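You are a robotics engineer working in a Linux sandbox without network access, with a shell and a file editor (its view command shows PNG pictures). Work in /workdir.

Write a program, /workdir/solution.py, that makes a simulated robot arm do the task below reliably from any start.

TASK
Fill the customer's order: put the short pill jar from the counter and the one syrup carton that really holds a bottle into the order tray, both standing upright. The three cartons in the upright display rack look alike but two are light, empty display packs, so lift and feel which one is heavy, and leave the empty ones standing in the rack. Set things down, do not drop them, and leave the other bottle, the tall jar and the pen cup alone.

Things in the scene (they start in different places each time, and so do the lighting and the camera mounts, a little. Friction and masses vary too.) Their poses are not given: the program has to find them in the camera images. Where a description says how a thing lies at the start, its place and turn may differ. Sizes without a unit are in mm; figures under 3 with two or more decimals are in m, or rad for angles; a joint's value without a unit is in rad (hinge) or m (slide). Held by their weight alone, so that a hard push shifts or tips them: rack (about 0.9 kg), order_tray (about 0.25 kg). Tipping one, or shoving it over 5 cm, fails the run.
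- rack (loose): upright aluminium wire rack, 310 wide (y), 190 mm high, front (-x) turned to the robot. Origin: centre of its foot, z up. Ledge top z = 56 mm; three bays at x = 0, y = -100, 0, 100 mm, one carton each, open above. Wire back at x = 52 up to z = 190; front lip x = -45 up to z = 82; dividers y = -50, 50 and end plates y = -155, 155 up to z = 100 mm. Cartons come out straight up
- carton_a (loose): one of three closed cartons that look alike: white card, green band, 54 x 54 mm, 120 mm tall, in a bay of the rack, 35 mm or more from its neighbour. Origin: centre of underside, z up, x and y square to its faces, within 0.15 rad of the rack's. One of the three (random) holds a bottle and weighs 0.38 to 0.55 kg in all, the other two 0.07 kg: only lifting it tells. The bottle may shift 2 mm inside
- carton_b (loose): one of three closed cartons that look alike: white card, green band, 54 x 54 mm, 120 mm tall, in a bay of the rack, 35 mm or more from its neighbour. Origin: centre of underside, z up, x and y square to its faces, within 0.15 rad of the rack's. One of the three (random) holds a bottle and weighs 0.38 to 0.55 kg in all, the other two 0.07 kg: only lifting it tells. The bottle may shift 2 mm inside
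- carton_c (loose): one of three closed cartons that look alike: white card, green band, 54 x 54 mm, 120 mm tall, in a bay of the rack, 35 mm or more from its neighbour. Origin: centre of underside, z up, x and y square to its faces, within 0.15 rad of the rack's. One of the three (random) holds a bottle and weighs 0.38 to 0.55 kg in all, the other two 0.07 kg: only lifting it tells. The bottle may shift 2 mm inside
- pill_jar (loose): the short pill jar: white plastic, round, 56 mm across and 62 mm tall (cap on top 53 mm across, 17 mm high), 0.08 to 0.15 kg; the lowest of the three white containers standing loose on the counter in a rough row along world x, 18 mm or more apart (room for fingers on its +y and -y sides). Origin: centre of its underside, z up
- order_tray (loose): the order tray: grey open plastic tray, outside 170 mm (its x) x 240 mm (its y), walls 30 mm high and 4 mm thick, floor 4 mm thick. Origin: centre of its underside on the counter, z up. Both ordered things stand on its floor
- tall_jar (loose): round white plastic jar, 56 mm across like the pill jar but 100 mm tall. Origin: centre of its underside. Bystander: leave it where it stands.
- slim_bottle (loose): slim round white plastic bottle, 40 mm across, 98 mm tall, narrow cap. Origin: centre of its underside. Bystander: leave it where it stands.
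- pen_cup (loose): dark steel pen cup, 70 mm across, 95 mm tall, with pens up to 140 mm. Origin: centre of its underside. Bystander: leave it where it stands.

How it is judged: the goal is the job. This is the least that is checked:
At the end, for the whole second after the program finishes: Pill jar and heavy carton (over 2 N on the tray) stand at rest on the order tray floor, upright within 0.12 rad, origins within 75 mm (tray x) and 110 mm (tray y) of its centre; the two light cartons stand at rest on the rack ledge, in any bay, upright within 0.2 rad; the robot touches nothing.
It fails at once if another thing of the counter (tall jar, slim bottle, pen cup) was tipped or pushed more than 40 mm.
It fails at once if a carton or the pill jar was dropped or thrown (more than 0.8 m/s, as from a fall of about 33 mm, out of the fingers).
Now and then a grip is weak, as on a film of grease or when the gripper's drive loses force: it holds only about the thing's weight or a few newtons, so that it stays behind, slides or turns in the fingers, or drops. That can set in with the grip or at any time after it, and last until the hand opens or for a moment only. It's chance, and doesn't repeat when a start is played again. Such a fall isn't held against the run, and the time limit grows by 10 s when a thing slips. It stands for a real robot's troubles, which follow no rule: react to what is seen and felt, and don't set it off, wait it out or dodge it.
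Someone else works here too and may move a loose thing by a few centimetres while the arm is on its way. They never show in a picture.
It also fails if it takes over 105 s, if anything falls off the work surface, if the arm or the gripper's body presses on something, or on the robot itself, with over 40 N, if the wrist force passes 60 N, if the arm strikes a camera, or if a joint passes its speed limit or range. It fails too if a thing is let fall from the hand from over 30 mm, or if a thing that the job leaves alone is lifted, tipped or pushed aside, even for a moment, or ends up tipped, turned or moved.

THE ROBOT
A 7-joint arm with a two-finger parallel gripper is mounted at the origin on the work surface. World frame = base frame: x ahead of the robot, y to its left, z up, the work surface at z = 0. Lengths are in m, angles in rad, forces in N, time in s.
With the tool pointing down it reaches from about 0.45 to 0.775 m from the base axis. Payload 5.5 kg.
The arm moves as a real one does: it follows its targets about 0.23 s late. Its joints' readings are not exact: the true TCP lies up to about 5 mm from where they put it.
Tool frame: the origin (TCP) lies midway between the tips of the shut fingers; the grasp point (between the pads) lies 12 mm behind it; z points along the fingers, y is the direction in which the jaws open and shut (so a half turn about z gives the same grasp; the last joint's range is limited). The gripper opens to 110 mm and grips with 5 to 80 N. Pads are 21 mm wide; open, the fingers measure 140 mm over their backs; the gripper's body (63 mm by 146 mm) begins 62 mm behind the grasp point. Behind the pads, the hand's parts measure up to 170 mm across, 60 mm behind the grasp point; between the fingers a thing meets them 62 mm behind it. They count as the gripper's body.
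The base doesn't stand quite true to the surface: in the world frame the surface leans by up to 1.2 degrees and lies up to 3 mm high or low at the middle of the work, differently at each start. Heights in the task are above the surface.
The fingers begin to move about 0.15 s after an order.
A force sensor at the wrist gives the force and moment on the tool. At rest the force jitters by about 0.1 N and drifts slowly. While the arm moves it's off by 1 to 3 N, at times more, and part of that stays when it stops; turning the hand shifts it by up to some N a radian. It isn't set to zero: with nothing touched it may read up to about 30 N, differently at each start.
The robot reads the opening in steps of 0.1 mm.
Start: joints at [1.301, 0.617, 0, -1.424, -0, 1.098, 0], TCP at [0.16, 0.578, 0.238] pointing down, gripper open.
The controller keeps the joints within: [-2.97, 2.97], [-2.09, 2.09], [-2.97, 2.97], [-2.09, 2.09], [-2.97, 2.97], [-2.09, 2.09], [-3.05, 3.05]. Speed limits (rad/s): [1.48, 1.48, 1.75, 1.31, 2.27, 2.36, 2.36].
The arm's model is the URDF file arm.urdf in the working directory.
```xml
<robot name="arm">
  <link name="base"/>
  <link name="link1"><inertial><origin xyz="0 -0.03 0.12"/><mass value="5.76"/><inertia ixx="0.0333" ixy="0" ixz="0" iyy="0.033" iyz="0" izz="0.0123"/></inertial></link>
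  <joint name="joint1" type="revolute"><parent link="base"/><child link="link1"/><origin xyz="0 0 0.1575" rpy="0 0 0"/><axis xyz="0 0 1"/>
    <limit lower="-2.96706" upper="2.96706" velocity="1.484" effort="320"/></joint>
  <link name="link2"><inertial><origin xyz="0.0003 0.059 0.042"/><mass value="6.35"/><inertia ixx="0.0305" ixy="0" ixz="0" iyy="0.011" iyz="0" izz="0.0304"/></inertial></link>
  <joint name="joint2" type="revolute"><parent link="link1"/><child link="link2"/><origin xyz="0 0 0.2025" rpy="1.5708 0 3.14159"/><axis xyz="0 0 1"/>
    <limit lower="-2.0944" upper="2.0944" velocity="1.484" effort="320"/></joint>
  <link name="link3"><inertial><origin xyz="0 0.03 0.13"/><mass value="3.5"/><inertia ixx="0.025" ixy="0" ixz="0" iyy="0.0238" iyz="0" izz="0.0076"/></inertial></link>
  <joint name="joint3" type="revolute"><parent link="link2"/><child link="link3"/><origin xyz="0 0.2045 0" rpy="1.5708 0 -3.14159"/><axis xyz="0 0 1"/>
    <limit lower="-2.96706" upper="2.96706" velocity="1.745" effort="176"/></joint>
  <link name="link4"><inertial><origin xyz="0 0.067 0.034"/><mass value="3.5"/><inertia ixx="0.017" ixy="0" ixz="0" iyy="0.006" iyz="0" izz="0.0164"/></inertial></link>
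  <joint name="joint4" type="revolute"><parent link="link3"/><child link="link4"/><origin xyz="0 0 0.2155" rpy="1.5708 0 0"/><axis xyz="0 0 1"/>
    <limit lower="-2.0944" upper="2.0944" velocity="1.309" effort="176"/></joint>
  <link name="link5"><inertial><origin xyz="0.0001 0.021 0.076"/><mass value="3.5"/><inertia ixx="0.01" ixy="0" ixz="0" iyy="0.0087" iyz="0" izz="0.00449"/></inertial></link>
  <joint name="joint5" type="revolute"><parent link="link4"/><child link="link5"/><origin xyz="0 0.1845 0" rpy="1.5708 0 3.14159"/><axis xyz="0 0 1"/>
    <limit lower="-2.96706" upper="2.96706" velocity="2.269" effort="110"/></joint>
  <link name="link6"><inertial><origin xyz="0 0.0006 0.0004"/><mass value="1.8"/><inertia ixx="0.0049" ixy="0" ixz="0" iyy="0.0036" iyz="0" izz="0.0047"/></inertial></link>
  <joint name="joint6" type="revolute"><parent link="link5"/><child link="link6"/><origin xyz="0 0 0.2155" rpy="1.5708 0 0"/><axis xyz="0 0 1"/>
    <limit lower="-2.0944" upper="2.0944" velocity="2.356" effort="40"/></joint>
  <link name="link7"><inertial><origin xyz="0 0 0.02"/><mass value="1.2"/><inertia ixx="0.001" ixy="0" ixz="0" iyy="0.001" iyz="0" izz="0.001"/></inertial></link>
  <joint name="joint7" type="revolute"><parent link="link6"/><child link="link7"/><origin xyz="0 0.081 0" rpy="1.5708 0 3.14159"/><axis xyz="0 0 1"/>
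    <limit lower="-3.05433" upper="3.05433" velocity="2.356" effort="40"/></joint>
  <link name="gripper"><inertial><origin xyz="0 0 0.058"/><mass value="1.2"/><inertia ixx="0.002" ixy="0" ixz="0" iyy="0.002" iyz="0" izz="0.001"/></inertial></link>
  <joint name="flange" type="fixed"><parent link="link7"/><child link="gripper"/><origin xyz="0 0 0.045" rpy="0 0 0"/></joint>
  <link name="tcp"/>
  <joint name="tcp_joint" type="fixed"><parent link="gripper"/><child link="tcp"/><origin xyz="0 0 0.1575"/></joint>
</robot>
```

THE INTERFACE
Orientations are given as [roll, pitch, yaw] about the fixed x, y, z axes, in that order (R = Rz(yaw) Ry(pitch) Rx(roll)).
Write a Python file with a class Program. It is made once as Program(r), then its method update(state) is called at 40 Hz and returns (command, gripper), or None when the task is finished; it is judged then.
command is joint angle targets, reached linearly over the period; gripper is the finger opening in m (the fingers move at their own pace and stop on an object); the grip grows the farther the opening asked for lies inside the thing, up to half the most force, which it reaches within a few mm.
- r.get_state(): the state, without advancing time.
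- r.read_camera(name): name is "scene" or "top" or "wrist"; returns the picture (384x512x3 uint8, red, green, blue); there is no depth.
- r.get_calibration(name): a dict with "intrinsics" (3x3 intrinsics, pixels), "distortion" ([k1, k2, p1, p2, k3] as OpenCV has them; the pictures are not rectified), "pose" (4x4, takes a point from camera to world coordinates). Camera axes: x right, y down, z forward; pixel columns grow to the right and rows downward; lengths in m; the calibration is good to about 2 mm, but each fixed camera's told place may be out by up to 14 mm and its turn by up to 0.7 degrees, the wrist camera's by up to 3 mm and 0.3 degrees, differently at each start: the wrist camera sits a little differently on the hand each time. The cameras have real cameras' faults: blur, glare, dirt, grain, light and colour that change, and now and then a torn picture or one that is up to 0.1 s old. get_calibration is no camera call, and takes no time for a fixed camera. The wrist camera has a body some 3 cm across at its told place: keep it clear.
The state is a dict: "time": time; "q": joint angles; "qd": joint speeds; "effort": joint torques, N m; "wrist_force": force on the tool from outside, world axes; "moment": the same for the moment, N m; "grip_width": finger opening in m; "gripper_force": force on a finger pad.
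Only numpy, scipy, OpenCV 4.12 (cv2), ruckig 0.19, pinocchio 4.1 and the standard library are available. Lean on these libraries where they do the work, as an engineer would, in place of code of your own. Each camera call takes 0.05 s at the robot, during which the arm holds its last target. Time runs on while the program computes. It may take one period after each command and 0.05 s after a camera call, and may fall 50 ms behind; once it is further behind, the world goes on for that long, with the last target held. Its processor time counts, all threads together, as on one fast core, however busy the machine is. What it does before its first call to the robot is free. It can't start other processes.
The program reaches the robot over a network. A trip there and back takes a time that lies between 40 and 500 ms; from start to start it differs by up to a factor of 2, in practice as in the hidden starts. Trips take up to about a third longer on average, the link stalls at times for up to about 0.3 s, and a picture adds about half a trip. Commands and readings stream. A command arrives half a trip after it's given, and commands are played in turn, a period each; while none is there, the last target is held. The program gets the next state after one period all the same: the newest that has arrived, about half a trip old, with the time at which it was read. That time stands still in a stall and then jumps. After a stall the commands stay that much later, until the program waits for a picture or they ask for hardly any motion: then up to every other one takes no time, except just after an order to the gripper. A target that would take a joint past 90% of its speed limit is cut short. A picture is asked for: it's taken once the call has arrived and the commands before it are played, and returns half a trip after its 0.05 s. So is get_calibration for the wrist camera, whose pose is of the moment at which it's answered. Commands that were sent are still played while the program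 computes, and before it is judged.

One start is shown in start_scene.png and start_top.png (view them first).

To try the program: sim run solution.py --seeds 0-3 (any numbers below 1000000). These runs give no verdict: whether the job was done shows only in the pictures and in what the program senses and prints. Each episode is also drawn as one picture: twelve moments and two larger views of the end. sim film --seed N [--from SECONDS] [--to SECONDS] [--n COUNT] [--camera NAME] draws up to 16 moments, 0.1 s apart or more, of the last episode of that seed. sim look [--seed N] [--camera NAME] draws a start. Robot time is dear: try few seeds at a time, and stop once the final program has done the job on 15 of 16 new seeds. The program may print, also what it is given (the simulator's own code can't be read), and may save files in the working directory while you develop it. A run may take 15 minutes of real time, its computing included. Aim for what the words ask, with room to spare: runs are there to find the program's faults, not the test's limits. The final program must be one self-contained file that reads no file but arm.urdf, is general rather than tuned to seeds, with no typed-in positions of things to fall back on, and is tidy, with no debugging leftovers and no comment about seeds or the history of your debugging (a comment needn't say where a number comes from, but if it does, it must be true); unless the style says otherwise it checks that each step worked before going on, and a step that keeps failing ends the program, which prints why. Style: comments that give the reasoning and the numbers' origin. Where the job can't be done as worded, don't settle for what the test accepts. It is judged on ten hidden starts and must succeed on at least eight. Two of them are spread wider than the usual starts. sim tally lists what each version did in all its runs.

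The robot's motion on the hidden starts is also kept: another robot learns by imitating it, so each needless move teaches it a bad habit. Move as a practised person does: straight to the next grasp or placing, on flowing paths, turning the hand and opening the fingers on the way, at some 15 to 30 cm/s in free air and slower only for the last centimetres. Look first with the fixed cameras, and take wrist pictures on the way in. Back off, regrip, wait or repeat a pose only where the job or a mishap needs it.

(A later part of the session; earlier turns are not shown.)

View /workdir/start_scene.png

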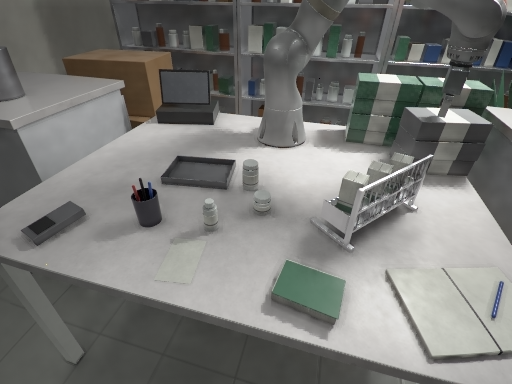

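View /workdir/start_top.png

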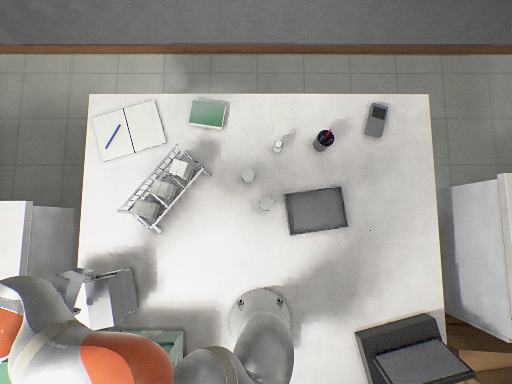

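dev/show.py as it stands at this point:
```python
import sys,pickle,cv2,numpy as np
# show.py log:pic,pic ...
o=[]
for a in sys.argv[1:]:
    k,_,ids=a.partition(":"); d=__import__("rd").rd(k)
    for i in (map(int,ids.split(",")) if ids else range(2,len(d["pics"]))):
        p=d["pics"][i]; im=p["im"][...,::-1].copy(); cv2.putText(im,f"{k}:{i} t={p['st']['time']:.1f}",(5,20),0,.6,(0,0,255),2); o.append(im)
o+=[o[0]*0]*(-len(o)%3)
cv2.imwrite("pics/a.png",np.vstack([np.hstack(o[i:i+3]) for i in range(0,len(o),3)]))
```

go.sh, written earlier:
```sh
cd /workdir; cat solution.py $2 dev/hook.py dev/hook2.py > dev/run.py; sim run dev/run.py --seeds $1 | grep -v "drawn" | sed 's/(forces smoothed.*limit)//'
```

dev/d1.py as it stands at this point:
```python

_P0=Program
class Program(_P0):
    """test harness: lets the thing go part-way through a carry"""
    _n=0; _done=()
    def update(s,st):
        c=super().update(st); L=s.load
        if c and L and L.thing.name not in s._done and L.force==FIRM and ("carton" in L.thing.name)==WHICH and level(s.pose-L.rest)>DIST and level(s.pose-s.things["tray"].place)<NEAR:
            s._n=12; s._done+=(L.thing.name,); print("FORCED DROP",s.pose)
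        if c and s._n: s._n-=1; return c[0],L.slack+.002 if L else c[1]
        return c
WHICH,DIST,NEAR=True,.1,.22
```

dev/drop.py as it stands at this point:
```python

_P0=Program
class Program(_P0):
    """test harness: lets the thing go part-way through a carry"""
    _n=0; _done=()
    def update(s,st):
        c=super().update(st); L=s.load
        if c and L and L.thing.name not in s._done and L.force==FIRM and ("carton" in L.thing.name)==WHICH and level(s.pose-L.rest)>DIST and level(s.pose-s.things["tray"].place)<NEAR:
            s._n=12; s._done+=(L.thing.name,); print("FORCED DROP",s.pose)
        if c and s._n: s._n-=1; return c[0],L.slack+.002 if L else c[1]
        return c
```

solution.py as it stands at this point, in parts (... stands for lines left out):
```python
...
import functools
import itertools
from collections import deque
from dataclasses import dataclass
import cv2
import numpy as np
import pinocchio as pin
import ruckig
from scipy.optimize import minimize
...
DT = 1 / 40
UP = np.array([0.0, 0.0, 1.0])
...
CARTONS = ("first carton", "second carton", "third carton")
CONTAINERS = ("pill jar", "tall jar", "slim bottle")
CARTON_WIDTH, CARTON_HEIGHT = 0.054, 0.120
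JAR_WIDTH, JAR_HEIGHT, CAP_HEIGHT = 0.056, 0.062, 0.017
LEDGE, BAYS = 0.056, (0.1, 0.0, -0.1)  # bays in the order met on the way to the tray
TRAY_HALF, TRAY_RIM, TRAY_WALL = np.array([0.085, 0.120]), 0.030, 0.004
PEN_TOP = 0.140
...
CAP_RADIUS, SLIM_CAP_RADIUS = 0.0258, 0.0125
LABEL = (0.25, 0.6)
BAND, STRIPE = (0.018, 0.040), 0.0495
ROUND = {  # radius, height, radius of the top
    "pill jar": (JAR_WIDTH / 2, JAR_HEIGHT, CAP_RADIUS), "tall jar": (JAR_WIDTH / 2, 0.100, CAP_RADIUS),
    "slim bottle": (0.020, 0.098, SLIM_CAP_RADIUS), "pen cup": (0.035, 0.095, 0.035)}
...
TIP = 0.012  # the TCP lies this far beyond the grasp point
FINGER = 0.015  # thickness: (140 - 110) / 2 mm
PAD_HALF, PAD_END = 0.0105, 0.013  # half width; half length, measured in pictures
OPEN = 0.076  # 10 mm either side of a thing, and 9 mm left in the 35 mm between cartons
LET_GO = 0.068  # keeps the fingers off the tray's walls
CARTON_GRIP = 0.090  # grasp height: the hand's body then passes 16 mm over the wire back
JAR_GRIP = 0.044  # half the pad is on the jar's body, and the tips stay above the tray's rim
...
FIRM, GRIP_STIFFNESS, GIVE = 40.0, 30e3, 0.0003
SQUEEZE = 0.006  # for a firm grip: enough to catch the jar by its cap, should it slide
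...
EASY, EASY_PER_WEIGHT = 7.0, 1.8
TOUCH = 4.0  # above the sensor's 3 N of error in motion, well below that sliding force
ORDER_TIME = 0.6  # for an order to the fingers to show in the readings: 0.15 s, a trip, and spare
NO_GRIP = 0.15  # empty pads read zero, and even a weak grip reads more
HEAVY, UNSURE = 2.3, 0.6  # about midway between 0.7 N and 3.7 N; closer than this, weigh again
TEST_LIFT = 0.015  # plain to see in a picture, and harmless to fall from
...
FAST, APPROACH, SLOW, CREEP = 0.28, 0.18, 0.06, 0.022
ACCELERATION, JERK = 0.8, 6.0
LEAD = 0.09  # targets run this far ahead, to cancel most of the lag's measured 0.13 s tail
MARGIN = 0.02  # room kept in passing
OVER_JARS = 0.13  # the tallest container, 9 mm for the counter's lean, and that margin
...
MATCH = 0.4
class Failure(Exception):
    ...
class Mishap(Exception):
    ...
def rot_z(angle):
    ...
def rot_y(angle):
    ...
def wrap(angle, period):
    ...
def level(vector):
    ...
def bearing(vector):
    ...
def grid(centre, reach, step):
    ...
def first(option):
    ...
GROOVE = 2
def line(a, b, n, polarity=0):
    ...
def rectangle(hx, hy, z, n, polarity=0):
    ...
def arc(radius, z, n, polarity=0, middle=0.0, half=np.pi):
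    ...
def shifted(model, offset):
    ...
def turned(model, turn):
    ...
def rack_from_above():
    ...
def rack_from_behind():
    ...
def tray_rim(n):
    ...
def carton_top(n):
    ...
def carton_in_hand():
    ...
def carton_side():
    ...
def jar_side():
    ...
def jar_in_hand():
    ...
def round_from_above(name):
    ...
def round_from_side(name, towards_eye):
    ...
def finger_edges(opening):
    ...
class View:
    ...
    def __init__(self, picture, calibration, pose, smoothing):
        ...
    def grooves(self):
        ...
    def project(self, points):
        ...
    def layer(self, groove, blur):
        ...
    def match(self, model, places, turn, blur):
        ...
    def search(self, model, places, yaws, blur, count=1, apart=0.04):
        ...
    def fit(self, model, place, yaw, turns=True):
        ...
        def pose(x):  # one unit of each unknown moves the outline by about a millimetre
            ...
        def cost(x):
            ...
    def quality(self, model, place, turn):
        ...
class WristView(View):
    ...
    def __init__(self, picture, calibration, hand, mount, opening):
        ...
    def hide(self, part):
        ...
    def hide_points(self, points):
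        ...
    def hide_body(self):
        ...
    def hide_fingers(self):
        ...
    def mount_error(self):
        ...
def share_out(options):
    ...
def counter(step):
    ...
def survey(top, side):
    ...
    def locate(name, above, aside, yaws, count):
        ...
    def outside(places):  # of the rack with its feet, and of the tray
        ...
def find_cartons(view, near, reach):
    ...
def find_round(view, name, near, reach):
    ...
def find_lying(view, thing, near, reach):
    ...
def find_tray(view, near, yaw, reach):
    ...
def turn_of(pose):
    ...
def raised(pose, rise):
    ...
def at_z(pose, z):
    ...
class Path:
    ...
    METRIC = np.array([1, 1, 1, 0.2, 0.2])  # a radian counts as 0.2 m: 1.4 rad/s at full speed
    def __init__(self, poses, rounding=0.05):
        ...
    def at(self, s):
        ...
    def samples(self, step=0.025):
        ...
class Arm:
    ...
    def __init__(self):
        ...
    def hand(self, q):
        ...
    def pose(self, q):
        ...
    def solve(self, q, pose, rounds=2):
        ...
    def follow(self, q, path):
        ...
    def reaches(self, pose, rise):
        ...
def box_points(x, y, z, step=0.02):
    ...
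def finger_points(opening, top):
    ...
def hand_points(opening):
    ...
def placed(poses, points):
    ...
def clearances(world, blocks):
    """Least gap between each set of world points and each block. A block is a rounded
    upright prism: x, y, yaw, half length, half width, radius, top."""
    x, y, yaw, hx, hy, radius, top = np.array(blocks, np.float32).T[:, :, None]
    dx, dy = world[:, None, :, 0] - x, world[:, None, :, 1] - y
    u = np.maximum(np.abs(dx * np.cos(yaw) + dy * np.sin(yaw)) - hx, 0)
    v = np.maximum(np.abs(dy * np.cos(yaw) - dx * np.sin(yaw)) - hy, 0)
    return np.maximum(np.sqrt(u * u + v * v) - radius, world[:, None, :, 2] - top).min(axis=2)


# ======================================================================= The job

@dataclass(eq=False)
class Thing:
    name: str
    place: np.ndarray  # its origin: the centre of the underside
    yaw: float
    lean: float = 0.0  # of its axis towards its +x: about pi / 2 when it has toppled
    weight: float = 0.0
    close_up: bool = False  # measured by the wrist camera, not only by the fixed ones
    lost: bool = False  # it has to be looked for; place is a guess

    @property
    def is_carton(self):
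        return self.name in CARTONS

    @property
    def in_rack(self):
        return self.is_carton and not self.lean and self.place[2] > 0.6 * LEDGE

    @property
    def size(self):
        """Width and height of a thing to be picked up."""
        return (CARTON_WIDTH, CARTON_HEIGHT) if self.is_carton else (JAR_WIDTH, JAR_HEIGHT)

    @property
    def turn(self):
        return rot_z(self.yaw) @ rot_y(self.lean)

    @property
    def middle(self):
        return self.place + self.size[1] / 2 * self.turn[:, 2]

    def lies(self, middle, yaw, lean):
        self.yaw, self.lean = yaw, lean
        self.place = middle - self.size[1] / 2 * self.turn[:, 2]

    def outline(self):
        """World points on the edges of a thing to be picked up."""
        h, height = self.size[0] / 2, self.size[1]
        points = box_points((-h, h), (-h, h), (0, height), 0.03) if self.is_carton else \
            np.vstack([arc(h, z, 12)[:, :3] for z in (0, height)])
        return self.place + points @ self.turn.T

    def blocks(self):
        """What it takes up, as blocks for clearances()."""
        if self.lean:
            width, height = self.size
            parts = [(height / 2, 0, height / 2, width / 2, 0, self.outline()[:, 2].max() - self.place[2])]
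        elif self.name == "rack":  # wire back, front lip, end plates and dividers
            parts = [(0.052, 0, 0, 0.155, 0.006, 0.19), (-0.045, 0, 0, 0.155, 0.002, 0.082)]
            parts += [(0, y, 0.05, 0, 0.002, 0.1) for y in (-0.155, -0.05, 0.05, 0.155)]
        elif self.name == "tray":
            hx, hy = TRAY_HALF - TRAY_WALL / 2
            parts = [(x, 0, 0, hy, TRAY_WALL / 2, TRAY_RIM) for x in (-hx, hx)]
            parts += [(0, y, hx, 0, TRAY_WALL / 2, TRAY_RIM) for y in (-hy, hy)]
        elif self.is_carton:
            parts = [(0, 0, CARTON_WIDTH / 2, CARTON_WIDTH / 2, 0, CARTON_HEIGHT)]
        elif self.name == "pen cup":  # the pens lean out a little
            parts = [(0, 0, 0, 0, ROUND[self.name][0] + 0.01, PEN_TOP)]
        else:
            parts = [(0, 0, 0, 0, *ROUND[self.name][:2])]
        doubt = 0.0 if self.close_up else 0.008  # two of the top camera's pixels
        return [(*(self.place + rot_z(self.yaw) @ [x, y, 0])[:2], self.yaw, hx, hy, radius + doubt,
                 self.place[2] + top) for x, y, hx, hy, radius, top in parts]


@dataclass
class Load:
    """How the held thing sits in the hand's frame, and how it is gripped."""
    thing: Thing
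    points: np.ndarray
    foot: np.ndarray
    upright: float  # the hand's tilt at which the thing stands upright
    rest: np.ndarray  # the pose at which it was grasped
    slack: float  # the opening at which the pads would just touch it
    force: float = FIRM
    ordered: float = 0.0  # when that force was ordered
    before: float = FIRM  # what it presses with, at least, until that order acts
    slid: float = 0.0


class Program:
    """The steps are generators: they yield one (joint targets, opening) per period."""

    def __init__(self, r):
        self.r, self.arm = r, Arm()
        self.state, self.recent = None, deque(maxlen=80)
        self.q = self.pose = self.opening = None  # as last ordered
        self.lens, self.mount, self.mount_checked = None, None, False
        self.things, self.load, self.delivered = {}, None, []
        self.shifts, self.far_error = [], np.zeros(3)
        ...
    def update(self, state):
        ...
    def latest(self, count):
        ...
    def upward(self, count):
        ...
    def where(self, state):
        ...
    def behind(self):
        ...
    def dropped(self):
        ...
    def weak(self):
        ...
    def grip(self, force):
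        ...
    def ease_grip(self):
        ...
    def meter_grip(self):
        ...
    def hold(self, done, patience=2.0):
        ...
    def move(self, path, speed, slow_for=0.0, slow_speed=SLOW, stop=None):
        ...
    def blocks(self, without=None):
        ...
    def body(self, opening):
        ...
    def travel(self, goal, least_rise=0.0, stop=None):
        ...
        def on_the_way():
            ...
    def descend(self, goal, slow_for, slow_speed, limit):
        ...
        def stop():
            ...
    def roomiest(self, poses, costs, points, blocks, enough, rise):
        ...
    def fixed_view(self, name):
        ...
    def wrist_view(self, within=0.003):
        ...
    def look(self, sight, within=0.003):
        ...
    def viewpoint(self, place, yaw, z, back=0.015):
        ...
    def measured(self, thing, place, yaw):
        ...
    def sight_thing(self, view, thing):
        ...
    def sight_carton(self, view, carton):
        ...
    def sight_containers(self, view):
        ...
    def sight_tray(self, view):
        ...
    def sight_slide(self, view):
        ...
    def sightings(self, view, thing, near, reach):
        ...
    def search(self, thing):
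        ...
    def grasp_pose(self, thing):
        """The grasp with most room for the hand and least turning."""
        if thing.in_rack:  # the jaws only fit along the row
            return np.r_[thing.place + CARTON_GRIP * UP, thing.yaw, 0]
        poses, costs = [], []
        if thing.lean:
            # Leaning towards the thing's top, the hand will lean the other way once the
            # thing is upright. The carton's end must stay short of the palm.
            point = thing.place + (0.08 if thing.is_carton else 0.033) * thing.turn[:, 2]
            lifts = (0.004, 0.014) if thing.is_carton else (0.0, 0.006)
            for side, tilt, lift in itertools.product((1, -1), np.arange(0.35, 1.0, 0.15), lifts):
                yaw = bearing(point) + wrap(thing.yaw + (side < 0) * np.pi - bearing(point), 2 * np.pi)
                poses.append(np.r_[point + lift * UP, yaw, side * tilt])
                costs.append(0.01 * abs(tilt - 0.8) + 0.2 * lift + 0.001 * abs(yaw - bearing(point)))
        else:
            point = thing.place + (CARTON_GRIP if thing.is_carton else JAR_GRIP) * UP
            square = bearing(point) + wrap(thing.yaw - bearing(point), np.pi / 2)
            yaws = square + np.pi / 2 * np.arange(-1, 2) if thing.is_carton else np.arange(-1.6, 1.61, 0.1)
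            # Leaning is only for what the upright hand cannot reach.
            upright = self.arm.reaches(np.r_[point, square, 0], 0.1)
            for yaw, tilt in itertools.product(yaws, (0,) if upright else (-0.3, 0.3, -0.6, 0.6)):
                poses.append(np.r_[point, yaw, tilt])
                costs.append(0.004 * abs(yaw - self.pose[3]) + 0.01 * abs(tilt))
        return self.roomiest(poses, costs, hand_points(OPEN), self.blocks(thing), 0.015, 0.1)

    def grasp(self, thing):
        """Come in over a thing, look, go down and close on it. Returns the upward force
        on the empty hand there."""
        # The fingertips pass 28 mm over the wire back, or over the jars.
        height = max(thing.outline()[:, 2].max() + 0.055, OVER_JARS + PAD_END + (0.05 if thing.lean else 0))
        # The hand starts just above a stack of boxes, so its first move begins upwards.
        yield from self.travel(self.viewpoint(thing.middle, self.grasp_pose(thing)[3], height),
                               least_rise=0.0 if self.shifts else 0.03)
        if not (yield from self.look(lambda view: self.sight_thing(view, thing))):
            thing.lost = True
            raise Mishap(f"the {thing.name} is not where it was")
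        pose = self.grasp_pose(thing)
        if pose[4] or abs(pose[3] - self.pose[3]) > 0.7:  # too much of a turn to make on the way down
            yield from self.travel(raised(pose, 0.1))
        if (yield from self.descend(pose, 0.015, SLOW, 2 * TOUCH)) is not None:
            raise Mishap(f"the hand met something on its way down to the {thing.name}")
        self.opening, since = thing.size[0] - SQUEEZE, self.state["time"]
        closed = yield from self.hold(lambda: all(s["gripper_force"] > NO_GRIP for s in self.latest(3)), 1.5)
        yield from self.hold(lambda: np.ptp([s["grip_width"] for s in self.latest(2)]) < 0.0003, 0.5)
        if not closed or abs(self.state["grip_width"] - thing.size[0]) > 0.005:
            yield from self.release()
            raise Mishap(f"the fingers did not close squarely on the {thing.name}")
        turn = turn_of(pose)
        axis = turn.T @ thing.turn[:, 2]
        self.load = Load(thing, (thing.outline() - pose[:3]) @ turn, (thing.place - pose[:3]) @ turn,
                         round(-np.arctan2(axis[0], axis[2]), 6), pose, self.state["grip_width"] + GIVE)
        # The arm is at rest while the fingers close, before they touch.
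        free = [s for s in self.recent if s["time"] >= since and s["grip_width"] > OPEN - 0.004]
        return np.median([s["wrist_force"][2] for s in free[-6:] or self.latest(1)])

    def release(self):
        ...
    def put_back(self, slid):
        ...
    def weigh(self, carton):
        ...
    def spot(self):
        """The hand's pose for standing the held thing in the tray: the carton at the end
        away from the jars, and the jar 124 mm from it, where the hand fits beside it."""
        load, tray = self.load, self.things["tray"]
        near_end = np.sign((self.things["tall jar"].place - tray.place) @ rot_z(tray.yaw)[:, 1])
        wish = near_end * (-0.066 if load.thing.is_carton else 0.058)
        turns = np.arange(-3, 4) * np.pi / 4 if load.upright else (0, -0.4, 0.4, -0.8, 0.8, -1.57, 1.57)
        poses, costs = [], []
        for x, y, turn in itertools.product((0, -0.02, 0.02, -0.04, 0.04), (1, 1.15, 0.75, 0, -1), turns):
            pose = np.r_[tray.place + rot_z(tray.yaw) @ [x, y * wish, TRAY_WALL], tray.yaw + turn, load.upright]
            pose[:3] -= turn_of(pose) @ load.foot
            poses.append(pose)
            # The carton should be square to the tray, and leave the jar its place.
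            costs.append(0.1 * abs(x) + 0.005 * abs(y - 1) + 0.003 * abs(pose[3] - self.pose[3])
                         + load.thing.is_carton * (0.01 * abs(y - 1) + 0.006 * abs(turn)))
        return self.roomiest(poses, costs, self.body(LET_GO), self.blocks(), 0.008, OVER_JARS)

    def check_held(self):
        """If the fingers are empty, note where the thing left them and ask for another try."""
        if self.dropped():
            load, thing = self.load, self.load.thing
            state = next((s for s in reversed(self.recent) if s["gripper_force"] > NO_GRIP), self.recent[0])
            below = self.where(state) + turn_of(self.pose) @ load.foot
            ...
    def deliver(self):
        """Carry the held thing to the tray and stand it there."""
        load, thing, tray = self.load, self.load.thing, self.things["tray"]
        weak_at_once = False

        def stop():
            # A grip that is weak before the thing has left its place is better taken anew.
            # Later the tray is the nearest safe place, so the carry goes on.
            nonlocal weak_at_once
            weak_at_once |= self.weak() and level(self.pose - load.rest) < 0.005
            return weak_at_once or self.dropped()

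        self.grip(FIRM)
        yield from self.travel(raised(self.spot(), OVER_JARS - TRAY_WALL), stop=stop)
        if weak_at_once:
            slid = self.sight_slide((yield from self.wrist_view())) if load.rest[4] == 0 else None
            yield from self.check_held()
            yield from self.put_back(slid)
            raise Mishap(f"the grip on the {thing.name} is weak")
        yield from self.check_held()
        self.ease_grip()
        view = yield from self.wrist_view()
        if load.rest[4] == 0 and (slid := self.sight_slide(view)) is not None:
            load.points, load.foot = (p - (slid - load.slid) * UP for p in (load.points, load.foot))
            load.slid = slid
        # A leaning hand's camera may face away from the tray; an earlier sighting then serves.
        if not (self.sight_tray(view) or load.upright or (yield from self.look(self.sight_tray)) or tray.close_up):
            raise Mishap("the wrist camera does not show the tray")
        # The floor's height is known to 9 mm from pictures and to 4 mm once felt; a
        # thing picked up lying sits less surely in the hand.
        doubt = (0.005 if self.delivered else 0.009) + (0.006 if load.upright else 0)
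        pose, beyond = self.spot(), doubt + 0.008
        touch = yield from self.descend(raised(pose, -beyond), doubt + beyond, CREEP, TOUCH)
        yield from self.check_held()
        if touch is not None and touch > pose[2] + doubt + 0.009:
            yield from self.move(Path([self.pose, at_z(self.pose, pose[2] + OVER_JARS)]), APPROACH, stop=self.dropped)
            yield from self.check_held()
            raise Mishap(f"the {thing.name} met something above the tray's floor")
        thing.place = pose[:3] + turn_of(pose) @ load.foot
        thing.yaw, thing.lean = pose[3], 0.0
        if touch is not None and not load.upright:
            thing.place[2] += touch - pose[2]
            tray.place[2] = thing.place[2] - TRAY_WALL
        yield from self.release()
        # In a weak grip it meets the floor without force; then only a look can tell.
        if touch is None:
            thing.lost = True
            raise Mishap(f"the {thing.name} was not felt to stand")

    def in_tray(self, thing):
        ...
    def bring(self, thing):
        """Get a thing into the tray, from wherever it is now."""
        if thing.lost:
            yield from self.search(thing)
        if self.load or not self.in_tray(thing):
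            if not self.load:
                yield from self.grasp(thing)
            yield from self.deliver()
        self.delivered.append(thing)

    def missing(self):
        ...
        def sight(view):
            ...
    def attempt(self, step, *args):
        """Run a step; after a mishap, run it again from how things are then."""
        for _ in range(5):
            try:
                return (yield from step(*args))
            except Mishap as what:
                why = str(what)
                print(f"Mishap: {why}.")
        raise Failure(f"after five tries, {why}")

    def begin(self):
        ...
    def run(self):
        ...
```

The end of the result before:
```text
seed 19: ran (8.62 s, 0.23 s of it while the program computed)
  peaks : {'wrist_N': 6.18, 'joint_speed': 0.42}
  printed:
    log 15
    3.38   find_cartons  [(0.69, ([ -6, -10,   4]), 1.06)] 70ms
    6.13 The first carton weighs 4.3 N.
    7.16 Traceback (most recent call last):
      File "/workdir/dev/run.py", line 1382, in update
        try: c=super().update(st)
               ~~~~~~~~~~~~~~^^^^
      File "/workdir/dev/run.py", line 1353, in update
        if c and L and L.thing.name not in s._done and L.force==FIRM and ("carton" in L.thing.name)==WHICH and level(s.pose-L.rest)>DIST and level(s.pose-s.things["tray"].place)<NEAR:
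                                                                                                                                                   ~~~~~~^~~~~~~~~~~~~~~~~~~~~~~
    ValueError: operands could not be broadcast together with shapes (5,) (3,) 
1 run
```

```bash
cd /workdir; wc solution.py; sed -i 's/level(s.pose-s.things/level(s.pose[:3]-s.things/' dev/drop.py; (cat dev/drop.py; echo "WHICH,DIST,NEAR=True,.1,.22") > dev/d1.py; bash dev/go.sh 19 dev/d1.py
```

```text
 1345  8859 67128 solution.py
seed 19: ran (13.28 s, 0.78 s of it while the program computed)
  peaks : {'wrist_N': 6.17, 'joint_speed': 0.42}
  printed:
    log 16
    3.42   find_cartons  [(0.67, ([-7, -9,  3]), 1.06)] 67ms
    6.22 The first carton weighs 4.2 N.
    8.23 FORCED DROP [ 0.4537 -0.0705  0.259   0.4899  0.    ]
    9.53 Mishap: the first carton slipped out of the fingers.
    11.16   find_cartons  [(0.47, ([ -35, -132,   -2]), 0.26)] 143ms
    11.16   find_lying  [(0.69, ([ -59, -157,   15]), 3.41, 1.72), (0.59, ([ -71, -165,   -5]), 3.4, 1.57), (0.42, ([ -81, -157,   28]), 0.22, 1.57)] 390ms
    11.16   find_tray  [(0.57, ([  3, -14,   5]), 0.06)] 23ms
    11.16 Mishap: the hand has no room or reach there.
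    11.16 Mishap: the hand has no room or reach there.
    11.16 Mishap: the hand has no room or reach there.
    11.16 Mishap: the hand has no room or reach there.
    11.16 Stopped: after five tries, the hand has no room or reach there.
1 run
```

```bash
cd /workdir; python3 dev/show.py 16:4; ls pics | tail -3; sim film --seed 19 --from 8.2 --to 12 --n 8
```

View /workdir/pics/a.png

```text
m_scene1.png
m_top0.png
m_top1.png
picture: /workdir/pics/part_0_19.png
```

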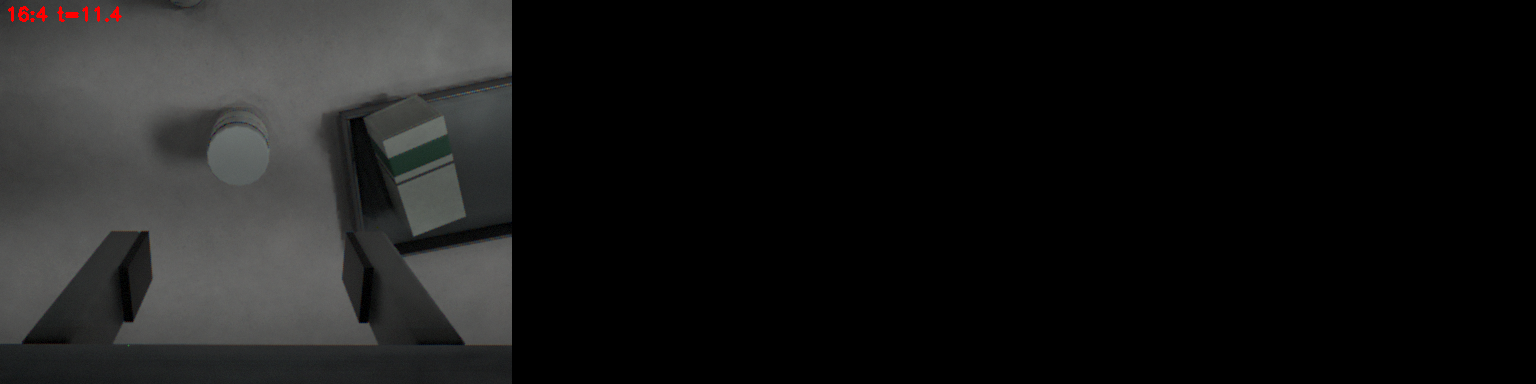

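```bash
cd /workdir; cat > dev/t10.py <<'E'
import sys; sys.path.insert(0,"."); from solution import *
A=Arm()
print("grasp: best tilt by direction of top (0 = outward)")
for r in (.42,.46,.5,.55,.6,.65,.7,.75,.8):
    row=[]
    for d in np.arange(0,3.2,np.pi/8):
        ok=[t for t in np.arange(.2,1,.15) for s in (1,-1) if A.reaches(np.array([r,0,.03,wrap(d+(s<0)*np.pi,2*np.pi),s*t]),.1)]
        row.append("%.2f"%max(ok) if ok else " -- ")
    print(r,*row)
print("place: feasible yaws (of 7)")
for r in (.42,.46,.5,.6,.7,.76):
    print(r,[(t,sum(A.reaches(np.array([r*.8,-r*.6,.06,a,t]),.13) for a in np.arange(-3,4)*np.pi/4)) for t in (-1.3,-1.1,-.8,.8,1.1,1.3)])
E
python3 dev/t10.py
```

```text
grasp: best tilt by direction of top (0 = outward)
0.42 0.95 0.95 0.95 0.95 0.95  --   --   --   -- 
0.46 0.95 0.95 0.95 0.95 0.95 0.95 0.20  --   -- 
0.5 0.95 0.95 0.95 0.95 0.95 0.95 0.35 0.20 0.20
0.55 0.80 0.95 0.95 0.95 0.95 0.95 0.95 0.20 0.20
0.6 0.65 0.80 0.95 0.95 0.95 0.95 0.95 0.35 0.20
0.65 0.50 0.50 0.65 0.95 0.95 0.95 0.95 0.50 0.35
0.7 0.35 0.35 0.50 0.65 0.95 0.95 0.95 0.65 0.35
0.75  --  0.20 0.20 0.35 0.95 0.95 0.95 0.95 0.50
0.8  --   --   --   --  0.20 0.95 0.95 0.95 0.50
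place: feasible yaws (of 7)
0.42 [(-1.3, 3), (-1.1, 3), (-0.8, 3), (0.8, 5), (1.1, 5), (1.3, 4)]
0.46 [(-1.3, 3), (-1.1, 3), (-0.8, 3), (0.8, 5), (1.1, 5), (1.3, 3)]
0.5 [(-1.3, 3), (-1.1, 3), (-0.8, 3), (0.8, 5), (1.1, 4), (1.3, 3)]
0.6 [(-1.3, 3), (-1.1, 5), (-0.8, 5), (0.8, 5), (1.1, 4), (1.3, 3)]
0.7 [(-1.3, 3), (-1.1, 4), (-0.8, 4), (0.8, 3), (1.1, 3), (1.3, 2)]
0.76 [(-1.3, 3), (-1.1, 3), (-0.8, 3), (0.8, 2), (1.1, 2), (1.3, 2)]
```

```bash
cd /workdir; python3 - <<'E'
s=open("solution.py").read()
def rep(a,b):
    global s
    assert s.count(a)==1,a
    s=s.replace(a,b)
rep('''    foot: np.ndarray
    upright: float  # the hand's tilt at which the thing stands upright
''','''    foot: np.ndarray
    axis: np.ndarray
''')
rep('''    slid: float = 0.0

''','''    slid: float = 0.0

    @property
    def can_stand(self):
        return abs(np.arctan2(self.axis[0], self.axis[2])) < self.thing.most_tilt

    @property
    def tilt(self):
        """The hand's tilt for setting it down: upright if it can be, else flat."""
        upright = -np.arctan2(self.axis[0], self.axis[2])
        return round(upright if self.can_stand else upright - np.sign(upright) * np.pi / 2, 6)

''')
rep('''    @property
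    def turn(self):''','''    @property
    def most_tilt(self):
        """How far the hand can lean while standing it in the tray: its body must clear
        the rim, and it holds the carton higher than the jar."""
        return 1.15 if self.is_carton else 0.98

    @property
    def turn(self):''')
rep('''                         round(-np.arctan2(axis[0], axis[2]), 6), pose,''','''                         thing.turn[:, 2] @ turn, pose,''')
rep("        axis = turn.T @ thing.turn[:, 2]\n","")
rep('''            # thing is upright. The carton's end must stay short of the palm.
''','''            # thing is upright. Where it cannot lean enough, any grasp serves to lay the
            # thing down in a better direction. The carton's end must stay short of the palm.
''')
rep("np.arange(0.35, 1.0, 0.15), lifts):","np.arange(-3, 7) * 0.16, lifts):")
rep('''                costs.append(0.01 * abs(tilt - 0.8) + 0.2 * lift + 0.001 * abs(yaw - bearing(point)))
''','''                cost = 0.005 * abs(tilt - 0.8) if thing.lean - tilt < thing.most_tilt else 0.012 + 0.005 * abs(tilt)
                costs.append(cost + 0.2 * lift + 0.001 * abs(yaw - bearing(point)))
''')
a=s.index("        wish = near_end *"); b=s.index("        return self.roomiest(poses, costs, self.body(LET_GO)")
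s=s[:a]+'''        wish = near_end * (-0.066 if load.thing.is_carton else 0.058)
        turns = (0, -0.4, 0.4, -0.8, 0.8, -1.57, 1.57) if load.rest[4] == 0 and load.can_stand else \\
            np.arange(-7, 5) * np.pi / 6
        poses, costs = [], []
        for turn in turns:
            hand = np.r_[tray.place, tray.yaw + turn, load.tilt]
            points = load.points @ turn_of(hand).T
            hand[:3] -= [*points.mean(0)[:2], points[:, 2].min() - TRAY_WALL]
            cost = 0.003 * abs(hand[3] - self.pose[3])
            if not load.can_stand:  # lying across the line to the base, it can be taken leaning
                cost += 0.03 * abs(abs(wrap(bearing(turn_of(hand) @ load.axis) - bearing(tray.place), 2 * np.pi)) - 1.3)
            elif load.thing.is_carton:  # square to the tray, it leaves the jar most room
                cost += 0.006 * abs(wrap(turn, np.pi / 2))
            for x, share in itertools.product((0, -0.02, 0.02, -0.04, 0.04), (1, 1.15, 0.75, 0, -1)):
                poses.append(hand + np.r_[rot_z(tray.yaw) @ [x, share * wish, 0], 0, 0])
                costs.append(cost + 0.1 * abs(x) + load.can_stand * (0.015 if load.thing.is_carton else 0.005) * abs(share - 1)
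                             + (not load.can_stand) * 0.002 * abs(share))
'''+s[b:]
rep("or load.upright or","or load.tilt or")
rep("(0.006 if load.upright else 0)","(0.006 if thing.lean else 0)")
rep('''        thing.place = pose[:3] + turn_of(pose) @ load.foot
        thing.yaw, thing.lean = pose[3], 0.0
        if touch is not None and not load.upright:
            thing.place[2] += touch - pose[2]
            tray.place[2] = thing.place[2] - TRAY_WALL
''','''        thing.place = pose[:3] + turn_of(pose) @ load.foot
        if touch is not None and not thing.lean:
            thing.place[2] += touch - pose[2]
            tray.place[2] = thing.place[2] - TRAY_WALL
        thing.yaw, thing.lean = (pose[3], 0.0) if load.can_stand else (bearing(turn_of(pose) @ load.axis), np.pi / 2)
''')
rep('''            yield from self.deliver()
        self.delivered''','''            yield from self.deliver()
        if thing.lean:
            raise Mishap(f"the {thing.name} still lies, and needs a new grasp")
        self.delivered''')
rep("for _ in range(5):\n            try","for _ in range(6):\n            try"); rep("five tries","six tries")
rep("        if load.rest[4] == 0 and (slid :=","        if load.from_above and (slid :=")
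rep("if load.rest[4] == 0 else None","if load.from_above else None")
rep("if load.rest[4] == 0 and load.can_stand else","if load.from_above else")
rep('''    @property
    def can_stand(self):''','''    @property
    def from_above(self):
        """Whether it was grasped standing, by an upright hand."""
        return self.rest[4] == 0 and not self.thing.lean

    @property
    def can_stand(self):''')
open("solution.py","w").write(s)
E
bash dev/go.sh 19 dev/d1.py; (cat dev/drop.py; echo "WHICH,DIST,NEAR=False,.03,.4") > dev/d2.py; bash dev/go.sh 19 dev/d2.py
```

```text
seed 19: ran (42.34 s, 2.43 s of it while the program computed)
  peaks : {'wrist_N': 17.26, 'joint_speed': 0.64}
  printed:
    log 17
    3.42   find_cartons  [(0.67, ([-7, -9,  3]), 1.06)] 51ms
    6.15 The first carton weighs 4.2 N.
    8.12 FORCED DROP [ 0.4543 -0.0682  0.2594  1.3768  0.    ]
    9.42 Mishap: the first carton slipped out of the fingers.
    11.43   find_cartons  [] 147ms
    11.43   find_lying  [(0.63, ([ -51, -159,    7]), 4.7, 1.72), (0.54, ([ -58, -172,  -17]), 4.71, 1.57), (0.53, ([ -58, -172,  -15]), 4.71, 1.57)] 455ms
    11.43   find_tray  [(0.58, ([ 1, 10,  4]), 0.05)] 28ms
    14.15   find_lying  [(0.73, ([2, 4, 5]), 4.67, 1.72), (0.61, ([3, 1, 3]), 4.67, 1.57), (0.49, ([  1, -39,   2]), 1.53, 1.57)] 143ms
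    17.63   grasped [ 0.406  -0.2388  0.0402 -1.6125  0.8   ] 0.053792999999999994
    20.85   find_tray  [] 34ms
    23.43   touch -4.4 [ 0.4318 -0.3227  0.0675 -1.5197 -0.9208] grip 7.5
    26.23   find_round pill jar [(0.67, ([ -3, -11,   1]), 0.0), (0.67, ([ -3, -11,   1]), 0.0)] 35ms
    26.23   find_round tall jar [] 7ms
    26.23   find_round slim bottle [] 15ms
    28.26   grasped [ 0.686  -0.1323  0.0451 -1.5     0.    ] 0.055340999999999994
    30.68   find_tray  [(0.53, ([ -5, -35, -11]), 0.05)] 28ms
    33.03   touch None [ 0.381  -0.2391  0.042  -1.5243  0.    ] grip 8.3
    33.33 Mishap: the pill jar was not felt to stand.
    35.16   find_round pill jar [(0.76, ([ 1, -1,  3]), 0.0), (0.39, ([54, 29, -1]), 0.0)] 43ms
    35.16   find_lying  [] 367ms
    35.16   find_tray  [(0.76, ([ 4, 10, -7]), 0.07)] 32ms
    36.71   find_cartons  [] 27ms
    36.71   find_round pill jar [(0.81, ([0, 0, 1]), 0.0), (0.81, ([0, 0, 1]), 0.0), (0.48, ([ 6, -9,  7]), 0.0)] 35ms
    36.71   find_cartons  [] 28ms
    36.71   find_cartons  [] 23ms
    36.71 Mishap: the first carton does not stand where it was put.
    38.67   find_cartons  [(0.8, ([ 6, 33,  3]), 1.62)] 151ms
    38.67   find_lying  [] 431ms
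    38.67   find_tray  [(0.85, ([ -3,  -6, -14]), 0.05)] 23ms
    40.67   find_round pill jar [(0.81, ([0, 0, 1]), 0.0), (0.81, ([0, 0, 1]), 0.0), (0.48, ([  5, -11,   8]), 0.0)] 36ms
    40.67   find_cartons  [(0.85, ([-1,  1,  2]), 1.62)] 47ms
    40.67 The order is in the tray.
1 run
seed 19: ran (65.05 s, 1.55 s of it while the program computed)
  peaks : {'wrist_N': 19.86, 'joint_speed': 0.62}
  printed:
    log 18
    3.42   find_cartons  [(0.67, ([-7, -9,  3]), 1.06)] 51ms
    6.20 The first carton weighs 4.3 N.
    9.67   find_tray  [(0.53, ([-5, -9, -4]), 0.06)] 27ms
    11.92   touch -3.9 [ 0.3853 -0.3494  0.0763  1.6296  0.    ] grip 10.0
    14.78   find_round pill jar [(0.68, ([1, 1, 0]), 0.0), (0.68, ([2, 1, 0]), 0.0)] 32ms
    14.78   find_round tall jar [] 7ms
    14.78   find_round slim bottle [] 19ms
    16.88   grasped [ 0.6864 -0.1313  0.044   1.6     0.    ] 0.055340999999999994
    17.68 FORCED DROP [ 0.6527 -0.1416  0.1727  1.6032  0.    ]
    18.91 Mishap: the pill jar slipped out of the fingers.
    21.04   find_round pill jar [(0.47, ([-111,  -20,  -12]), 0.0), (0.4, ([-180,   82,  -15]), 0.0)] 39ms
    21.04   find_lying  [(0.63, ([-157,  -20,  -22]), -0.04, 1.57), (0.63, ([-157,  -20,  -23]), 6.24, 1.57), (0.63, ([-157,  -20,  -22]), 6.24, 1.57)] 319ms
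    21.04   find_tray  [] 28ms
    23.27   find_lying  [(0.54, ([11, -1, 20]), 9.39, 1.57), (0.48, ([12, -1, 16]), 6.2, 1.57)] 115ms
    26.46   grasped [ 0.5029 -0.1634  0.0317 -0.0299  0.48  ] 0.05547
    28.46   find_tray  [(0.61, ([ 2, -3, -1]), 0.07)] 31ms
    30.62   touch 0.4 [ 0.3793 -0.2442  0.0134  1.1146  0.48  ] grip 7.7
    30.96 Mishap: the pill jar still lies, and needs a new grasp.
    34.39   find_lying  [(0.77, ([-1, -3,  3]), 4.24, 1.57), (0.77, ([-1, -3,  3]), 4.25, 1.57), (0.53, ([-1, -2,  6]), 7.36, 1.57)] 123ms
    36.86   grasped [ 0.3783 -0.2469  0.0293 -2.0424  0.    ] 0.05547
    38.02   find_tray  [(0.52, ([-2, -3,  1]), 0.06)] 31ms
    40.08   touch 2.5 [ 0.3777 -0.2466  0.0074 -2.0298  0.    ] grip 6.9
    40.41 Mishap: the pill jar still lies, and needs a new grasp.
    41.96   find_lying  [(0.77, ([0, 0, 2]), 4.26, 1.57), (0.76, ([0, 0, 2]), 4.26, 1.57), (0.51, ([0, 1, 5]), 7.36, 1.57)] 138ms
    44.40   grasped [ 0.3778 -0.2463  0.0288 -2.0191  0.    ] 0.05547
    45.58   find_tray  [(0.51, ([ 3, -2, -4]), 0.06)] 31ms
    47.63   touch 2.1 [ 0.38   -0.249   0.0074 -2.035   0.    ] grip 7.4
    47.96 Mishap: the pill jar still lies, and needs a new grasp.
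    49.47   find_lying  [(0.76, ([ 1, -1,  3]), 4.25, 1.57), (0.76, ([ 1, -1,  2]), 4.25, 1.57), (0.5, ([0, 0, 5]), 7.35, 1.57)] 126ms
    52.05   grasped [ 0.3806 -0.2497  0.0292 -2.032   0.    ] 0.05547
    53.30   find_tray  [(0.53, ([ 1,  1, -4]), 0.06)] 31ms
    55.42   touch 2.5 [ 0.3801 -0.2484  0.0074 -2.0335  0.    ] grip 7.5
    55.85 Mishap: the pill jar still lies, and needs a new grasp.
    57.44   find_lying  [(0.76, ([ 1, -1,  3]), 4.25, 1.57), (0.76, ([ 1, -1,  3]), 4.25, 1.57), (0.49, ([1, 0, 4]), 7.36, 1.57)] 127ms
    59.91   grasped [ 0.3807 -0.2491  0.0293 -2.0331  0.    ] 0.05547
    61.09   find_tray  [(0.52, ([ 1,  0, -5]), 0.06)] 31ms
    63.26   touch 2.6 [ 0.3799 -0.2484  0.0074 -2.0323  0.    ] grip 7.6
    63.62 Mishap: the pill jar still lies, and needs a new grasp.
    63.62 Stopped: after six tries, the pill jar still lies, and needs a new grasp.
1 run
```

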